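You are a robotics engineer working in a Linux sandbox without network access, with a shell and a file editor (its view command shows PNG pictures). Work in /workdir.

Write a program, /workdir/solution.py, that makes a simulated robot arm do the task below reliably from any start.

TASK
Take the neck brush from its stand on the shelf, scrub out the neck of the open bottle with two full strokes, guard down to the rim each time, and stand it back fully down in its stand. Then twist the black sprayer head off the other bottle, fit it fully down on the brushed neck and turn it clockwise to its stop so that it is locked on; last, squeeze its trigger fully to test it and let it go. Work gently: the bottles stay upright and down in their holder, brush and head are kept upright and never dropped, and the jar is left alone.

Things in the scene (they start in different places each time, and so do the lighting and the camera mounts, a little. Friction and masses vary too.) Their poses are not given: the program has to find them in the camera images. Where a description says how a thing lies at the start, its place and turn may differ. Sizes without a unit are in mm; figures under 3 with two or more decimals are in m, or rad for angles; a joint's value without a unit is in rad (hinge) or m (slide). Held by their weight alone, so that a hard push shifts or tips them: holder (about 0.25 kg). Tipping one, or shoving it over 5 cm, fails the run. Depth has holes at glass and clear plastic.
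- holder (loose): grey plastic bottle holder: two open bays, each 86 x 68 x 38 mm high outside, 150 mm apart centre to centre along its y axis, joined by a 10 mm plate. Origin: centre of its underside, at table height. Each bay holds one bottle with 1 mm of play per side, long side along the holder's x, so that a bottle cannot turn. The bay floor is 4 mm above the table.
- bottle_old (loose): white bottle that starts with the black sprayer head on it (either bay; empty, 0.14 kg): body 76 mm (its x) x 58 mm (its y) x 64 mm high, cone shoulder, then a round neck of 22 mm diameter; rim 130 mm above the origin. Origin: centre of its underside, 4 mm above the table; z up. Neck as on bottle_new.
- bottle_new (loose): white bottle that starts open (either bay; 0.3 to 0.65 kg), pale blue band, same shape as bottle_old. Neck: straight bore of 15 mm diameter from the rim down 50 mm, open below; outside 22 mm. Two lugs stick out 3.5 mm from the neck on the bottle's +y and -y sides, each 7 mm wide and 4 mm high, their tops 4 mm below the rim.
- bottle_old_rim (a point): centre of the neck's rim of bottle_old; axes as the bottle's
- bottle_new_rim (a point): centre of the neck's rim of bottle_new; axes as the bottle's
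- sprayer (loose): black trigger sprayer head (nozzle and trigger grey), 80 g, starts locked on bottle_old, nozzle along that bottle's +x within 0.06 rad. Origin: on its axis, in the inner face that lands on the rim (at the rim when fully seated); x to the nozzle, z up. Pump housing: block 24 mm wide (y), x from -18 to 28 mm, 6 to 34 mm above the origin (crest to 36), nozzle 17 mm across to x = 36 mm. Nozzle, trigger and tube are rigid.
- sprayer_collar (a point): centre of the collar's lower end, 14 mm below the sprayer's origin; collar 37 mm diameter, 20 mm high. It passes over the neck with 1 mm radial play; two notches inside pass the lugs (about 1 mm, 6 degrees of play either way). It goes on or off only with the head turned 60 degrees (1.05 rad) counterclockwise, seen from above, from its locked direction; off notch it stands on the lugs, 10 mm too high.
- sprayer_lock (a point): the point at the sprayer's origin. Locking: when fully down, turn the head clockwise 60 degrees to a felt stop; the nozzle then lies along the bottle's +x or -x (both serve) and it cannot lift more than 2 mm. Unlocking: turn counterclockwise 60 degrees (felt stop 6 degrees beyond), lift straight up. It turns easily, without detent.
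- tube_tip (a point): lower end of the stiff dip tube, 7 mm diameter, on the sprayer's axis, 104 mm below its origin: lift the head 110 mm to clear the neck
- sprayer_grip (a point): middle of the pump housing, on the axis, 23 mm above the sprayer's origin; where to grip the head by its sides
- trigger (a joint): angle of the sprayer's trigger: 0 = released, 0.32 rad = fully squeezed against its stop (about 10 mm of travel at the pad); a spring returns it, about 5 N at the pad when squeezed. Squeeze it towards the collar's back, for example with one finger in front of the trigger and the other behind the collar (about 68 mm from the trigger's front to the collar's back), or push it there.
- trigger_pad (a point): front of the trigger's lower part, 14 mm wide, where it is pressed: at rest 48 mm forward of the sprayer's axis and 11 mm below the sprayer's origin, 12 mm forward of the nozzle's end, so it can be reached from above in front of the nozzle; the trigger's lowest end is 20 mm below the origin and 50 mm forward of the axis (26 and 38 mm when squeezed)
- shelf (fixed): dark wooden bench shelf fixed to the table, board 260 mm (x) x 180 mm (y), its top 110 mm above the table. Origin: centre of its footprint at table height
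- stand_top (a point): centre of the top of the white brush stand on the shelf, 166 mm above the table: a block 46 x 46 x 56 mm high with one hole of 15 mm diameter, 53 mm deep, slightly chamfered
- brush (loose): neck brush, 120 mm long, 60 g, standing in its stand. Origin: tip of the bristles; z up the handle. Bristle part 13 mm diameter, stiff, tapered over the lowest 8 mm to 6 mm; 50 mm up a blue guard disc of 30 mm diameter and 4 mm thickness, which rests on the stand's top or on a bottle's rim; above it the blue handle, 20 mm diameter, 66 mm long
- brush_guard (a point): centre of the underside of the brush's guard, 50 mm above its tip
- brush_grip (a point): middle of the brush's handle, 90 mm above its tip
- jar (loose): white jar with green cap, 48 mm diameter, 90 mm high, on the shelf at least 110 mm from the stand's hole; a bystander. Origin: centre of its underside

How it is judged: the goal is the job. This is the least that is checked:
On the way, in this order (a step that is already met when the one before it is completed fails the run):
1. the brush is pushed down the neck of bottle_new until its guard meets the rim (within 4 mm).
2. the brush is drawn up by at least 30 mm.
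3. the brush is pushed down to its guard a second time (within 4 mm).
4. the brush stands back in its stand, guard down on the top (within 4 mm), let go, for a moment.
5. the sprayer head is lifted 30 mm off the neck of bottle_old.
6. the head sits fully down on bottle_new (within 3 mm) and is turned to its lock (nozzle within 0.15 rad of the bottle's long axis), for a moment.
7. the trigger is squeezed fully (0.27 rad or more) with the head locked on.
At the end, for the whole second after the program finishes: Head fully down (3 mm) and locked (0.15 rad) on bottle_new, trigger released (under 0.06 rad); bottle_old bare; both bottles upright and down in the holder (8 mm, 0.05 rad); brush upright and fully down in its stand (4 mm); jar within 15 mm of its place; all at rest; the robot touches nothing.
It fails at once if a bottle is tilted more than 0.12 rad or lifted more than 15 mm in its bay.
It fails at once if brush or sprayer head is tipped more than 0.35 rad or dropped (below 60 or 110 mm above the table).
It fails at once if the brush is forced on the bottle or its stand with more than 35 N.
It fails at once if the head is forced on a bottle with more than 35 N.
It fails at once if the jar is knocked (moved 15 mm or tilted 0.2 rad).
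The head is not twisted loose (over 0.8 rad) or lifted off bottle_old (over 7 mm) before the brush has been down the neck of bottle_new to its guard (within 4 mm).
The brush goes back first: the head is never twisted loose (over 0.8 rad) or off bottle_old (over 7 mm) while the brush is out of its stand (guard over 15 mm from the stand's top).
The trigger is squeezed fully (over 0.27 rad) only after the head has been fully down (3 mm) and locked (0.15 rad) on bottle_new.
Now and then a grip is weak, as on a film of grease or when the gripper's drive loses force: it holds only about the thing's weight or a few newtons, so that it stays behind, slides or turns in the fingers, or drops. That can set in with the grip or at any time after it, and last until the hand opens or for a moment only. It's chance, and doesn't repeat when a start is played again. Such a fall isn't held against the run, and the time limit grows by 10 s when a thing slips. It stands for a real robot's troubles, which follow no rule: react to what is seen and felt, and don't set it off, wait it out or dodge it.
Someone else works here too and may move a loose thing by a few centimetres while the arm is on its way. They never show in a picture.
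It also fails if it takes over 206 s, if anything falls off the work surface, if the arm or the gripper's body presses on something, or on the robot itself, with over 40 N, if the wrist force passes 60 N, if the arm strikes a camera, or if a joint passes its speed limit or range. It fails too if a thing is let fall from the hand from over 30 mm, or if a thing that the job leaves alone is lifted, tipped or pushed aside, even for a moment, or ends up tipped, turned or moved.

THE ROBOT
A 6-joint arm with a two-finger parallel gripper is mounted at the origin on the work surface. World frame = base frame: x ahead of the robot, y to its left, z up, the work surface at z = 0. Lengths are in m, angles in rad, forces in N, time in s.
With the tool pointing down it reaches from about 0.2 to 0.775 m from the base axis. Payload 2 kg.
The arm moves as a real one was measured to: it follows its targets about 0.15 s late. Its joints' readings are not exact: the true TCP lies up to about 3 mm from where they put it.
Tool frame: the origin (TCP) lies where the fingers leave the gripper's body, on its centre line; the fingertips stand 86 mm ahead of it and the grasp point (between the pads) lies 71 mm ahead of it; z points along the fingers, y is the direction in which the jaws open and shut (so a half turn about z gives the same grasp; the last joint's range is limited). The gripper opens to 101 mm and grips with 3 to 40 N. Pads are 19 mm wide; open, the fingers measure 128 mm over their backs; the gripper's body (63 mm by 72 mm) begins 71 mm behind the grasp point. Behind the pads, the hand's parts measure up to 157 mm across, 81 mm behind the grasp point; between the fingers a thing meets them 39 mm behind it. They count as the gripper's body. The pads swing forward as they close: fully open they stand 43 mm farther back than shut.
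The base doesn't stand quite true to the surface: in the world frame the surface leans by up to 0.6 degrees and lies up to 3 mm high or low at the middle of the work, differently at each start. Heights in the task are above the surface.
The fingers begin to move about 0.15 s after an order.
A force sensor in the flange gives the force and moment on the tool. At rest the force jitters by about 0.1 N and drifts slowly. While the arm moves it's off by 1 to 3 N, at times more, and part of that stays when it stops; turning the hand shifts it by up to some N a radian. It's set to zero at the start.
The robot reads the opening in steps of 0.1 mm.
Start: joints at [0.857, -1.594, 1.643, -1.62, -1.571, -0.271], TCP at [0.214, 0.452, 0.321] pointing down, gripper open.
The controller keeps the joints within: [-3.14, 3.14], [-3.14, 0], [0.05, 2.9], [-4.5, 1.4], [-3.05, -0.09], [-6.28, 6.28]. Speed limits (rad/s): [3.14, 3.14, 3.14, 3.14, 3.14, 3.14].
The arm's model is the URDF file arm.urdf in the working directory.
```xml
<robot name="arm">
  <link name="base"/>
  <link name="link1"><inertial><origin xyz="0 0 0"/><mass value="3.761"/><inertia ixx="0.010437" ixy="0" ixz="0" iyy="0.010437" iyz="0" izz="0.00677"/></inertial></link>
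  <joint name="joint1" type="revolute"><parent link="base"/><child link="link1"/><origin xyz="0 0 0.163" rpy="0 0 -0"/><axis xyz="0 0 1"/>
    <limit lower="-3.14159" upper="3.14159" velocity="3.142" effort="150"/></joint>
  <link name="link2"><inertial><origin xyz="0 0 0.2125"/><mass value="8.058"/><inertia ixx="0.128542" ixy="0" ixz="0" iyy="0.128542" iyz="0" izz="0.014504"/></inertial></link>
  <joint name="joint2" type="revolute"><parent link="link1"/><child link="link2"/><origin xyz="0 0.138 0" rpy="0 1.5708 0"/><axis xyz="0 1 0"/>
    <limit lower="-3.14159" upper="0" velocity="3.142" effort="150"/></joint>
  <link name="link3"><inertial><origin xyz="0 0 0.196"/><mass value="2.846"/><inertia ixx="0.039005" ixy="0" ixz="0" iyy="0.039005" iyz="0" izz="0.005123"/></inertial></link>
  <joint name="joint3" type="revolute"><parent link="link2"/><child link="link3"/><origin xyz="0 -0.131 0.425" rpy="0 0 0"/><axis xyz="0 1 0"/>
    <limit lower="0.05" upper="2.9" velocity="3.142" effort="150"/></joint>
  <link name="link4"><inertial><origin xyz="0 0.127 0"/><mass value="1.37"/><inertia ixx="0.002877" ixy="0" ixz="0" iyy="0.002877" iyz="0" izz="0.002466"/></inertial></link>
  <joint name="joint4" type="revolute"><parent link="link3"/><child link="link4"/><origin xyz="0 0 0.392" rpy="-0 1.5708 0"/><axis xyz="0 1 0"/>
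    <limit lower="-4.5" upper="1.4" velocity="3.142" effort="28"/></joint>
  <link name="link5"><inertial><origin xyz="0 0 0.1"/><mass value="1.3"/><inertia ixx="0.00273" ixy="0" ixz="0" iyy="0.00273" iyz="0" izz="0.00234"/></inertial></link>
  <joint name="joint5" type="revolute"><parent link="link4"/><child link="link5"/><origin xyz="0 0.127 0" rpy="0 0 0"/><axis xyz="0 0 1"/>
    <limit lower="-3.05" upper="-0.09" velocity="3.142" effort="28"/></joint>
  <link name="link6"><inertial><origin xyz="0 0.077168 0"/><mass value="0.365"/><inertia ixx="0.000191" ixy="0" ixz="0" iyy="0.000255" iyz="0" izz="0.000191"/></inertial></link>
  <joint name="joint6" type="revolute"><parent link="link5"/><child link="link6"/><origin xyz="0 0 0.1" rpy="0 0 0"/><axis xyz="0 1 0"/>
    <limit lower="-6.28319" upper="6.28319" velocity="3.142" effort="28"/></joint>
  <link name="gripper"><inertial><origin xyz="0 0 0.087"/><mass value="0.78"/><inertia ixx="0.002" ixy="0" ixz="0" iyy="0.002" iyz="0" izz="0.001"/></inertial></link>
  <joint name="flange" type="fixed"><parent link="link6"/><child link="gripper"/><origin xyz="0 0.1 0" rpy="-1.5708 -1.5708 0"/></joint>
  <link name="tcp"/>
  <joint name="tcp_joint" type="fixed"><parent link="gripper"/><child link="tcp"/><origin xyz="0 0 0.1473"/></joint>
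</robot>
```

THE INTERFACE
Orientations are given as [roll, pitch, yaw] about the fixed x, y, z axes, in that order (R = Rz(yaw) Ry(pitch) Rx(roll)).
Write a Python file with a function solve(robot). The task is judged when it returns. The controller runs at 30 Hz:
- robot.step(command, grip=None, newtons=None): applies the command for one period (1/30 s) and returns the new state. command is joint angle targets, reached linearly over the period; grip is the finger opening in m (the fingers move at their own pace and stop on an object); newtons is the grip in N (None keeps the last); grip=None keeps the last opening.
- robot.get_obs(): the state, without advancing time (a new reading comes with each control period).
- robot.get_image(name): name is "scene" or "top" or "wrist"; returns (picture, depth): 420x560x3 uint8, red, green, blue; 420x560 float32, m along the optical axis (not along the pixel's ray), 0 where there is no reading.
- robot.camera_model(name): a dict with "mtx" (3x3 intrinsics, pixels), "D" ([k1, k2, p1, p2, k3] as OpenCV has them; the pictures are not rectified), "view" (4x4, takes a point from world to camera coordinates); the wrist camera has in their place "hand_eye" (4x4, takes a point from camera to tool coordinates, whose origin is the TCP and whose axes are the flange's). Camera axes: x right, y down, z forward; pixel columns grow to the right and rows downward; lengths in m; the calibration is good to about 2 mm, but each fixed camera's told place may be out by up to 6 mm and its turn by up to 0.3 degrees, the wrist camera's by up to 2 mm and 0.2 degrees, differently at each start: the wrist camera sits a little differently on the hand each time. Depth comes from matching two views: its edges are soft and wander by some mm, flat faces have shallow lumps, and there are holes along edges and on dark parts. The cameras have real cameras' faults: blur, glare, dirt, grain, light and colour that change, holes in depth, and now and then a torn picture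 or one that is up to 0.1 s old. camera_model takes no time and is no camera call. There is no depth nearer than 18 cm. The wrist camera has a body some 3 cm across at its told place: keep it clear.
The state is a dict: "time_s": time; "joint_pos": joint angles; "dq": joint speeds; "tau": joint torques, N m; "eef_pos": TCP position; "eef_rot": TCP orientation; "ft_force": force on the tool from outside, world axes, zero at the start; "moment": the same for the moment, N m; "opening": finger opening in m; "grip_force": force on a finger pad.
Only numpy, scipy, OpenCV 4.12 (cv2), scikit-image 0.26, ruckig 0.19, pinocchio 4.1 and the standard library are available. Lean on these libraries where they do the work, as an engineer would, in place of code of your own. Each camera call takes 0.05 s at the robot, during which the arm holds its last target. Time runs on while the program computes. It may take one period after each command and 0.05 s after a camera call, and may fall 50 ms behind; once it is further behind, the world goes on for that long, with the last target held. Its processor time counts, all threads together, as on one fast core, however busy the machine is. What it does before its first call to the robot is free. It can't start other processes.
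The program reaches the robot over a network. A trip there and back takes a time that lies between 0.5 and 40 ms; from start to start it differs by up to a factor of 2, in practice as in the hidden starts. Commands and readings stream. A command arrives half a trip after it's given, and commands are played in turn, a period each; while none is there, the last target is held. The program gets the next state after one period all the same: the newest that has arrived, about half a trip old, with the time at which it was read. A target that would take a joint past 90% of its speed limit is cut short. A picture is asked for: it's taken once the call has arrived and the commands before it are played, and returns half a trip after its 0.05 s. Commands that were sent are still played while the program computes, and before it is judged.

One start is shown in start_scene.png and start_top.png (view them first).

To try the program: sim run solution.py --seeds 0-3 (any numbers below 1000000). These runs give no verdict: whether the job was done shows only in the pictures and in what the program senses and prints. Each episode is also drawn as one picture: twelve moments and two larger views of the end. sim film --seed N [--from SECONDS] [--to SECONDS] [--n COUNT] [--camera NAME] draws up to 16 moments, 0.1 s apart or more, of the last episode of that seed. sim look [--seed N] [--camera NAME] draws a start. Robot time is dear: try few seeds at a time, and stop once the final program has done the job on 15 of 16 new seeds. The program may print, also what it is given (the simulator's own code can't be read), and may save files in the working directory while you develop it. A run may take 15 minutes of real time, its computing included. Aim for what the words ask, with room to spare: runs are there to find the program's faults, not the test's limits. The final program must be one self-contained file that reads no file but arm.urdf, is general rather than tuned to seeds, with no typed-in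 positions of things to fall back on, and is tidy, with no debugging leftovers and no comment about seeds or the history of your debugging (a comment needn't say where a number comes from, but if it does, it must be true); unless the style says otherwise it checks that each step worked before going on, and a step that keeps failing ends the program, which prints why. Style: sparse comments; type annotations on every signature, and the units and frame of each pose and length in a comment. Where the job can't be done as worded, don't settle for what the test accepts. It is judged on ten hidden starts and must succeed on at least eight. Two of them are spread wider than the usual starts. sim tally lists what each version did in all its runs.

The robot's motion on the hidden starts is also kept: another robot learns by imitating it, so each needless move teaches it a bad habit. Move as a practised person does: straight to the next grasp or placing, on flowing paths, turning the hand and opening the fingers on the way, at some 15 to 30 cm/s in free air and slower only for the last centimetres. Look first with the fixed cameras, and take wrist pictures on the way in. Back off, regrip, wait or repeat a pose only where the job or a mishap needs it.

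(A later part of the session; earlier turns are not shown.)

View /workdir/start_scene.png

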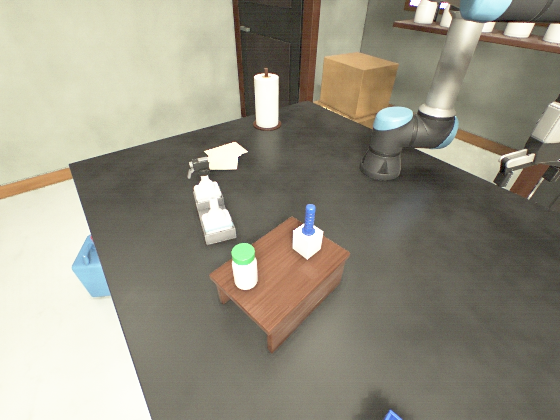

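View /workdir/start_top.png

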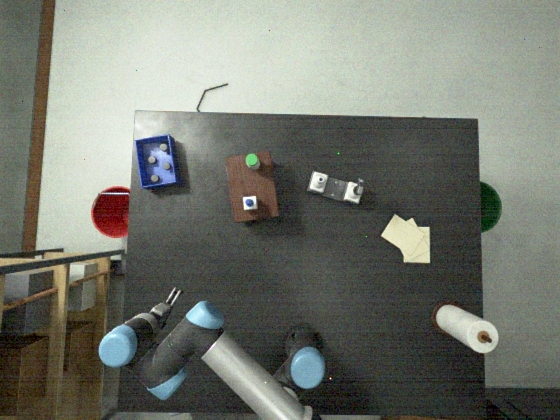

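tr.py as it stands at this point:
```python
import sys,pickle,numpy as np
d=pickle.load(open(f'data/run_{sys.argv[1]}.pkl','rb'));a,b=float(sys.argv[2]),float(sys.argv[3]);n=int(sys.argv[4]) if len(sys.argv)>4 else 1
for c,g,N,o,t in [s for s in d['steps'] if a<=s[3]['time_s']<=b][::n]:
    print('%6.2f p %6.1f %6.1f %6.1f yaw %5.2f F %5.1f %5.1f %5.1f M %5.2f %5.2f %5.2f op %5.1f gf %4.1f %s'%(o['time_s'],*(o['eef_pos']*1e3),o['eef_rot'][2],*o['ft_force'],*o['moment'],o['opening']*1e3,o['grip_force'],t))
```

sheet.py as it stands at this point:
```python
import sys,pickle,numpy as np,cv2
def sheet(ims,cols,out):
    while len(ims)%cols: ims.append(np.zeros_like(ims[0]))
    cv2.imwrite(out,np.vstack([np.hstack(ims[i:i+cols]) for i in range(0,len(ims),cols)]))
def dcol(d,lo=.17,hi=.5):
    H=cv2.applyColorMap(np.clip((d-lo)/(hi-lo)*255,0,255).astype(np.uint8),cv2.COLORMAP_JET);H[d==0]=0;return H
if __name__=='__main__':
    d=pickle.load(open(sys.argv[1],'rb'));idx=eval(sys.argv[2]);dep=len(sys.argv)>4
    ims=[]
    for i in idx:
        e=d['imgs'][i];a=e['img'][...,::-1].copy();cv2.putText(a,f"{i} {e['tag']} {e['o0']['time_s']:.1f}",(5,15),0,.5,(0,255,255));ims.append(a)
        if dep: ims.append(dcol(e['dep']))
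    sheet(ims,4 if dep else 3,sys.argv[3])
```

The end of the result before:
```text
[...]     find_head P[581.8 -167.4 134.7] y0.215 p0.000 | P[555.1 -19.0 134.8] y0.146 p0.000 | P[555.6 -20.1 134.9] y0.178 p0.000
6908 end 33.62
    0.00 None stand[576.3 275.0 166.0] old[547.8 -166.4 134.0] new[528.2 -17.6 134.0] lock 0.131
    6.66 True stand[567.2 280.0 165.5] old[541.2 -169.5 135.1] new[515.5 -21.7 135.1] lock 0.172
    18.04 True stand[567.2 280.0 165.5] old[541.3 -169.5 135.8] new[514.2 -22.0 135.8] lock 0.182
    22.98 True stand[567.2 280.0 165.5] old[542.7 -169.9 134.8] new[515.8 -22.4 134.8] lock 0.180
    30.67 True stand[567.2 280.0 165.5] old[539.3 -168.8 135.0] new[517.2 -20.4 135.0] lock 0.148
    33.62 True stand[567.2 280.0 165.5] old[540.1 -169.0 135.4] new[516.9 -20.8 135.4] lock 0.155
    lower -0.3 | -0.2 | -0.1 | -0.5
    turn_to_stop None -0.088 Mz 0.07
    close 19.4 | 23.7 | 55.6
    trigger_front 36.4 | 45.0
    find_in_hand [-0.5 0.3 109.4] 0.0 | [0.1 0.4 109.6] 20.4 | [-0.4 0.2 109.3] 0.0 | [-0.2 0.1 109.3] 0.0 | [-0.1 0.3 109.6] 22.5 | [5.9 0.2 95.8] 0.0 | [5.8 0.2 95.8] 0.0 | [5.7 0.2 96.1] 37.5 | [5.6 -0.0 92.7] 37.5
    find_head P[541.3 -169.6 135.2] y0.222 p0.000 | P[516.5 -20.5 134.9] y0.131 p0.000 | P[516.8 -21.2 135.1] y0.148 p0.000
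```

```bash
cd /workdir; python3 tr.py 2500 32.5 33.9 1;python3 tr.py 3911 31.2 32.2 1; python3 tr.py 0269 32.8 33.7 2;python3 tr.py 2500 9.4 10.3 1; python3 - <<'E'
import pickle,cv2,numpy as np
from sheet import sheet
ims=[]
for f in('2500','3911','0269','5411'):
    d=pickle.load(open(f'data/run_{f}.pkl','rb'))
    for e in [e for e in d['imgs'] if e['tag']=='pinch'][:2]: ims.append(cv2.resize(cv2.normalize(e['img'][170:360,180:410,::-1],None,0,255,cv2.NORM_MINMAX),None,fx=2.5,fy=2.5,interpolation=cv2.INTER_CUBIC))
sheet(ims,3,'v2.png')
E
sim film --seed 3 --from 33.0 --to 33.6 --n 4 --camera wrist
```

View /workdir/v2.png

```text
 32.50 p  567.2 -152.4  213.3 yaw  1.59 F  -0.3  -0.7  -1.0 M  0.00  0.00 -0.01 op  84.0 gf  0.0 pinch
 32.53 p  567.2 -152.4  209.7 yaw  1.59 F  -1.3  -0.5  -0.6 M  0.00 -0.00  0.01 op  84.0 gf  0.0 pinch
 32.57 p  567.1 -152.4  206.7 yaw  1.59 F  -0.2  -0.5  -0.8 M  0.02 -0.01 -0.00 op  84.0 gf  0.0 pinch
 32.60 p  567.1 -152.4  204.4 yaw  1.59 F  -0.2  -0.9  -0.6 M  0.01 -0.00 -0.00 op  84.0 gf  0.0 pinch
 32.63 p  567.1 -152.4  202.6 yaw  1.59 F  -0.1  -0.1  -0.2 M  0.00 -0.00  0.02 op  84.0 gf  0.0 pinch
 32.67 p  567.1 -152.4  201.5 yaw  1.59 F  -0.3  -0.1  -0.0 M  0.01 -0.01 -0.00 op  84.0 gf  0.0 pinch
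 32.70 p  567.1 -152.4  200.7 yaw  1.59 F  -0.2   0.0   0.2 M  0.02 -0.00  0.00 op  84.0 gf  0.0 pinch
 32.73 p  567.1 -152.4  200.2 yaw  1.59 F  -0.3   0.4   0.1 M  0.00 -0.03 -0.00 op  84.0 gf  0.0 pinch
 32.77 p  566.9 -152.5  199.8 yaw  1.59 F  -0.2   0.4   0.3 M  0.02 -0.03  0.01 op  84.0 gf  0.0 pinch
 32.80 p  566.6 -152.4  199.6 yaw  1.59 F  -0.5  -0.1  -0.0 M  0.01 -0.07 -0.01 op  81.9 gf  0.0 pinch
 32.83 p  566.2 -152.4  199.5 yaw  1.59 F  -0.4   0.4  -0.2 M  0.01 -0.04  0.00 op  78.1 gf  0.0 pinch
 32.87 p  565.5 -152.4  199.5 yaw  1.59 F  -0.5  -0.3  -0.8 M  0.01 -0.03 -0.01 op  74.2 gf  0.0 pinch
 32.90 p  564.7 -152.4  199.4 yaw  1.59 F   0.3  -0.3  -0.2 M  0.02 -0.02  0.00 op  72.6 gf  0.0 pinch
 32.93 p  563.9 -152.4  199.3 yaw  1.59 F   0.3   0.0  -0.3 M  0.01 -0.02 -0.01 op  70.8 gf  0.0 pinch
 32.97 p  563.0 -152.5  199.3 yaw  1.59 F  -0.0  -0.2  -0.5 M  0.01 -0.00 -0.01 op  68.8 gf  0.0 pinch
 33.00 p  562.1 -152.5  199.3 yaw  1.59 F  -0.4  -0.0  -0.4 M  0.04  0.01  0.01 op  66.9 gf  0.0 pinch
 33.03 p  561.2 -152.5  199.3 yaw  1.59 F  -0.4   0.4  -0.8 M  0.02  0.02 -0.01 op  65.0 gf  0.0 pinch
 33.07 p  560.3 -152.5  199.4 yaw  1.59 F   2.0   1.0   0.0 M  0.19 -0.65  0.03 op  62.9 gf  1.0 pinch
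 33.10 p  559.7 -152.6  199.5 yaw  1.59 F  -0.6   0.5   1.3 M  0.10  0.13  0.01 op  61.1 gf  3.9 close
 33.13 p  559.1 -152.6  199.6 yaw  1.59 F  -1.6   0.6   5.0 M  0.04  0.61  0.00 op  59.3 gf  7.9 close
 33.17 p  558.6 -152.6  199.6 yaw  1.59 F  -3.3   1.1   5.7 M  0.18  1.05  0.01 op  58.4 gf  9.6 close
 33.20 p  558.3 -152.7  199.7 yaw  1.59 F  -3.3   1.0   5.6 M  0.21  1.07 -0.00 op  57.7 gf  9.6 close
 33.23 p  558.2 -152.7  199.7 yaw  1.59 F  -3.2   0.6   5.5 M  0.19  1.12  0.01 op  57.4 gf  9.7 close
 33.27 p  558.0 -152.7  199.7 yaw  1.59 F  -3.1   1.1   5.3 M  0.19  1.12 -0.00 op  57.2 gf  9.6 close
 33.30 p  558.0 -152.6  199.7 yaw  1.59 F  -3.0   1.3   5.5 M  0.20  1.12 -0.01 op  57.2 gf  9.6 close
 33.41 p  557.9 -152.6  199.7 yaw  1.59 F  -3.1   0.8   5.2 M  0.21  1.12  0.01 op  57.1 gf  9.7 pinch
 33.44 p  557.9 -152.7  199.7 yaw  1.59 F  -3.3   0.9   5.1 M  0.20  1.11 -0.00 op  57.1 gf  9.7 pinch
 33.48 p  557.9 -152.7  199.7 yaw  1.59 F  -2.9   1.1   5.4 M  0.19  1.13 -0.00 op  57.1 gf  9.7 pinch
 33.51 p  557.9 -152.6  199.7 yaw  1.59 F  -4.1   0.9   5.8 M  0.19  1.23  0.01 op  57.1 gf  9.8 pinch
 33.54 p  558.0 -152.6  199.7 yaw  1.59 F  -4.2   1.0   6.5 M  0.22  1.45  0.00 op  57.1 gf 10.2 pinch
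 33.58 p  558.4 -152.6  199.7 yaw  1.59 F   0.8  -0.2  -1.1 M  0.05 -0.38  0.03 op  59.2 gf  2.3 pinch
 33.61 p  559.1 -152.5  199.5 yaw  1.59 F   0.7   0.7  -0.1 M  0.11 -0.34  0.02 op  63.2 gf  0.6 pinch
 33.64 p  560.0 -152.5  199.4 yaw  1.59 F  -0.8   0.9   0.0 M  0.01  0.04  0.01 op  67.3 gf  0.0 pinch
 33.67 p  561.1 -152.5  199.4 yaw  1.59 F  -0.7   0.7  -0.7 M  0.01  0.06  0.01 op  71.5 gf  0.0 pinch
 33.71 p  562.3 -152.5  199.4 yaw  1.59 F  -0.6   1.3  -0.2 M  0.01 -0.00  0.00 op  75.7 gf  0.0 pinch
 33.74 p  563.5 -152.5  199.4 yaw  1.59 F  -0.3   0.6   0.1 M  0.01  0.00  0.01 op  79.9 gf  0.0 
 33.77 p  564.6 -152.5  199.4 yaw  1.59 F  -0.2   0.2  -0.3 M  0.01 -0.04  0.01 op  83.4 gf  0.0 
 33.81 p  565.4 -152.4  199.4 yaw  1.59 F  -0.3   0.4  -0.5 M  0.01 -0.06 -0.01 op  83.9 gf  0.0 
 33.84 p  566.0 -152.4  199.4 yaw  1.59 F  -0.2   0.9  -0.4 M  0.02 -0.02  0.01 op  84.0 gf  0.0 
 33.88 p  566.4 -152.4  199.5 yaw  1.59 F  -1.2   0.4  -0.6 M  0.00 -0.02 -0.00 op  84.0 gf  0.0 
 31.23 p  531.8 -186.4  206.9 yaw  1.47 F  -1.9   0.0  -0.1 M -0.01  0.04 -0.05 op  84.0 gf  0.0 pinch
 31.26 p  531.9 -186.4  206.2 yaw  1.47 F  -1.7   0.2  -0.3 M -0.01  0.01 -0.04 op  84.0 gf  0.0 pinch
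 31.29 p  531.8 -186.4  205.7 yaw  1.47 F  -1.3   0.3  -0.1 M -0.01  0.02 -0.03 op  84.0 gf  0.0 pinch
 31.32 p  531.7 -186.4  205.4 yaw  1.47 F  -1.5   0.3   0.5 M -0.01 -0.00 -0.04 op  84.0 gf  0.0 pinch
 31.36 p  531.4 -186.4  205.2 yaw  1.47 F  -1.4   0.2  -0.3 M -0.01 -0.03 -0.04 op  81.9 gf  0.0 pinch
 31.39 p  530.9 -186.3  205.1 yaw  1.47 F  -1.5   0.1  -0.2 M  0.00 -0.02 -0.03 op  78.1 gf  0.0 pinch
 31.43 p  530.3 -186.3  205.0 yaw  1.47 F  -1.6   0.5  -0.3 M  0.02  0.01 -0.04 op  74.2 gf  0.0 pinch
 31.46 p  529.5 -186.1  204.9 yaw  1.47 F  -1.7   0.5   0.0 M  0.02  0.03 -0.02 op  72.6 gf  0.0 pinch
 31.49 p  528.6 -186.1  204.9 yaw  1.47 F  -1.7   0.6  -0.4 M  0.01  0.04 -0.03 op  70.8 gf  0.0 pinch
 31.52 p  527.8 -186.0  204.9 yaw  1.47 F  -2.4  -0.5   0.3 M -0.00  0.02 -0.04 op  68.8 gf  0.0 pinch
 31.56 p  526.8 -185.9  204.9 yaw  1.47 F  -1.9  -0.0  -0.9 M  0.02  0.04 -0.03 op  66.9 gf  0.0 pinch
 31.59 p  525.9 -185.8  204.9 yaw  1.47 F  -2.1  -0.2  -1.1 M  0.03  0.05 -0.04 op  65.0 gf  0.0 pinch
 31.62 p  525.1 -185.7  204.9 yaw  1.47 F  -0.2   0.5  -0.0 M  0.14 -0.57 -0.01 op  62.9 gf  0.9 pinch
 31.66 p  524.5 -185.7  205.0 yaw  1.47 F  -1.5   1.0   2.0 M  0.16  0.09 -0.03 op  61.1 gf  3.7 close
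 31.69 p  523.9 -185.6  205.1 yaw  1.47 F  -3.2   1.4   6.0 M  0.23  0.74 -0.05 op  59.2 gf  5.3 close
 31.73 p  523.5 -185.6  205.3 yaw  1.47 F  -5.1   1.3   7.2 M  0.35  1.27 -0.03 op  57.7 gf  9.6 close
 31.76 p  523.2 -185.6  205.3 yaw  1.47 F  -4.7   1.3   6.9 M  0.39  1.14 -0.04 op  57.1 gf  9.5 close
 31.79 p  523.0 -185.6  205.4 yaw  1.47 F  -5.0   1.3   7.1 M  0.40  1.13 -0.03 op  56.9 gf  9.4 close
 31.82 p  522.9 -185.6  205.4 yaw  1.47 F  -4.6   1.2   7.3 M  0.40  1.13 -0.03 op  56.8 gf  9.4 close
 31.94 p  522.7 -185.5  205.4 yaw  1.47 F  -4.7   1.5   6.7 M  0.39  1.15 -0.04 op  56.6 gf  9.5 pinch
 31.98 p  522.7 -185.6  205.3 yaw  1.47 F  -4.5   1.7   6.9 M  0.40  1.09 -0.02 op  56.6 gf  9.4 pinch
 32.01 p  522.7 -185.6  205.3 yaw  1.47 F  -4.5   1.3   6.8 M  0.40  1.11 -0.02 op  56.6 gf  9.4 pinch
 32.04 p  522.7 -185.6  205.3 yaw  1.47 F  -4.7   1.8   7.0 M  0.39  1.20 -0.02 op  56.6 gf  9.6 pinch
 32.08 p  522.9 -185.5  205.3 yaw  1.47 F  -5.2   1.6   7.6 M  0.45  1.32 -0.04 op  56.6 gf  9.9 pinch
 32.11 p  523.3 -185.5  205.3 yaw  1.47 F   0.1   0.5   0.1 M  0.08 -0.57 -0.02 op  58.7 gf  1.6 pinch
 32.14 p  523.9 -185.6  205.1 yaw  1.47 F  -1.1   0.9   0.2 M  0.11 -0.21 -0.03 op  62.7 gf  0.5 pinch
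 32.17 p  524.8 -185.7  205.1 yaw  1.47 F  -2.4   0.7   0.1 M  0.03  0.10 -0.04 op  66.9 gf  0.0 pinch
 32.83 p  642.7  -38.3  203.3 yaw  1.31 F   0.8  -0.2   0.4 M -0.02 -0.07  0.01 op  81.1 gf  0.0 pinch
 32.89 p  641.4  -38.0  203.0 yaw  1.31 F   0.5  -0.5  -0.1 M -0.02 -0.04  0.01 op  73.9 gf  0.0 pinch
 32.96 p  639.9  -37.6  203.0 yaw  1.31 F   0.6  -1.2   0.6 M -0.02 -0.04  0.01 op  70.6 gf  0.0 pinch
 33.02 p  638.1  -37.1  203.0 yaw  1.31 F   1.0  -0.5  -0.2 M -0.01 -0.06  0.01 op  66.6 gf  0.0 pinch
 33.09 p  636.5  -36.7  203.1 yaw  1.31 F   2.8  -0.4   0.5 M  0.04 -0.78  0.04 op  62.6 gf  1.6 pinch
 33.16 p  635.5  -36.4  203.4 yaw  1.31 F   2.3   0.0   3.1 M -0.00 -0.28  0.03 op  58.9 gf  3.9 close
 33.23 p  634.8  -36.2  203.4 yaw  1.31 F  -0.7  -0.2   4.0 M  0.11  0.53  0.01 op  56.3 gf  7.8 close
 33.29 p  634.5  -36.1  203.4 yaw  1.31 F   0.1  -0.2   4.7 M  0.11  0.38  0.01 op  55.4 gf 11.8 close
 33.36 p  634.5  -36.1  203.4 yaw  1.31 F   0.6  -0.2   4.2 M  0.10  0.26  0.01 op  55.4 gf 11.7 close
 33.49 p  634.4  -36.1  203.4 yaw  1.31 F   0.5  -0.1   3.6 M  0.08  0.18  0.03 op  55.4 gf 11.7 pinch
 33.56 p  634.5  -36.2  203.4 yaw  1.31 F  -0.1   0.1   4.2 M  0.11  0.44  0.04 op  55.4 gf 11.8 pinch
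 33.62 p  635.0  -36.2  203.3 yaw  1.31 F   1.5  -0.4  -0.7 M -0.06 -0.31  0.01 op  58.4 gf  2.3 pinch
 33.69 p  636.7  -36.7  203.1 yaw  1.31 F   0.4  -0.6   1.0 M -0.01  0.05  0.01 op  66.8 gf  0.0 pinch
  9.41 p  547.6 -153.0  285.7 yaw -3.08 F  -2.4  -0.7  -0.7 M -0.00  0.02  0.00 op  19.2 gf 16.3 lower
  9.44 p  547.6 -153.0  284.2 yaw -3.08 F  -2.6  -0.8  -0.4 M -0.01  0.03  0.01 op  19.2 gf 16.3 lower
  9.47 p  547.7 -153.0  282.4 yaw -3.08 F  -2.4  -1.4   0.0 M -0.01  0.04  0.03 op  19.2 gf 16.3 lower
  9.51 p  547.7 -153.0  280.4 yaw -3.08 F  -1.4  -1.1   0.3 M -0.02  0.02  0.02 op  19.2 gf 16.3 lower
  9.54 p  547.7 -153.0  277.8 yaw -3.08 F  -2.0  -1.1   0.2 M -0.01  0.02 -0.00 op  19.2 gf 16.3 lower
  9.57 p  547.7 -153.0  274.8 yaw -3.08 F  -2.2  -1.2   0.4 M -0.00  0.01  0.03 op  19.2 gf 16.3 lower
  9.61 p  547.7 -153.0  271.4 yaw -3.08 F  -2.6  -1.3   0.0 M  0.00  0.02 -0.00 op  19.2 gf 16.3 lower
  9.64 p  547.7 -153.0  267.6 yaw -3.08 F  -2.7   0.0  -0.5 M -0.00  0.03  0.02 op  19.2 gf 16.3 lower
  9.68 p  547.7 -153.0  263.7 yaw -3.08 F  -2.4  -1.7  -0.3 M -0.00  0.02  0.02 op  19.2 gf 16.3 lower
  9.71 p  547.7 -153.0  259.8 yaw -3.08 F  -2.7  -1.3  -0.6 M -0.02  0.00  0.01 op  19.2 gf 16.3 lower
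  9.74 p  547.6 -153.0  256.3 yaw -3.08 F  -1.8  -1.4  -0.7 M -0.01  0.02  0.01 op  19.2 gf 16.3 lower
  9.78 p  547.6 -153.0  253.1 yaw -3.08 F  -2.4  -0.6  -0.9 M  0.00  0.01 -0.02 op  19.2 gf 16.3 lower
  9.81 p  547.6 -153.0  250.5 yaw -3.08 F  -2.2  -0.8  -1.4 M  0.02  0.01 -0.00 op  19.2 gf 16.3 lower
  9.84 p  547.5 -152.9  248.5 yaw -3.08 F  -2.3  -1.1  -1.2 M -0.01  0.03  0.02 op  19.2 gf 16.3 lower
  9.88 p  547.5 -152.9  247.0 yaw -3.08 F  -2.5  -1.1  -1.1 M -0.00  0.01  0.02 op  19.2 gf 16.3 lower
  9.91 p  547.6 -152.9  246.0 yaw -3.08 F  -2.2  -1.0  -0.2 M -0.01  0.02  0.02 op  19.2 gf 16.3 lower
  9.94 p  547.7 -153.0  245.6 yaw -3.08 F  -5.3   0.7  15.6 M  0.63  1.09  0.01 op  19.2 gf 18.0 lower
 10.05 p  548.0 -153.2  245.4 yaw -3.08 F  -6.9   1.8  22.8 M  0.86  1.54  0.01 op  19.2 gf 18.8 lift
 10.08 p  548.0 -153.1  245.4 yaw -3.08 F  -7.3   1.8  23.2 M  0.91  1.63  0.00 op  19.2 gf 18.9 lift
 10.12 p  547.9 -153.1  245.5 yaw -3.08 F  -6.3   1.1  16.5 M  0.66  1.30  0.01 op  19.2 gf 18.2 lift
 10.15 p  547.9 -153.1  245.7 yaw -3.08 F  -3.4  -0.5   8.8 M  0.14  0.45  0.00 op  19.2 gf 17.3 lift
 10.18 p  547.8 -153.1  245.9 yaw -3.08 F  -2.2  -0.9   2.8 M -0.07 -0.02  0.01 op  19.2 gf 16.7 lift
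 10.22 p  547.7 -153.0  246.1 yaw -3.08 F  -2.2  -1.0  -1.3 M  0.03  0.03  0.01 op  19.2 gf 16.4 lift
 10.25 p  547.5 -152.9  246.7 yaw -3.08 F  -2.4  -1.3  -2.0 M  0.01  0.02  0.02 op  19.2 gf 16.4 lift
 10.28 p  547.5 -152.9  248.0 yaw -3.08 F  -2.3  -1.7  -1.4 M -0.01  0.01 -0.00 op  19.2 gf 16.4 lift
picture: /workdir/pics/part_3_3.png
```

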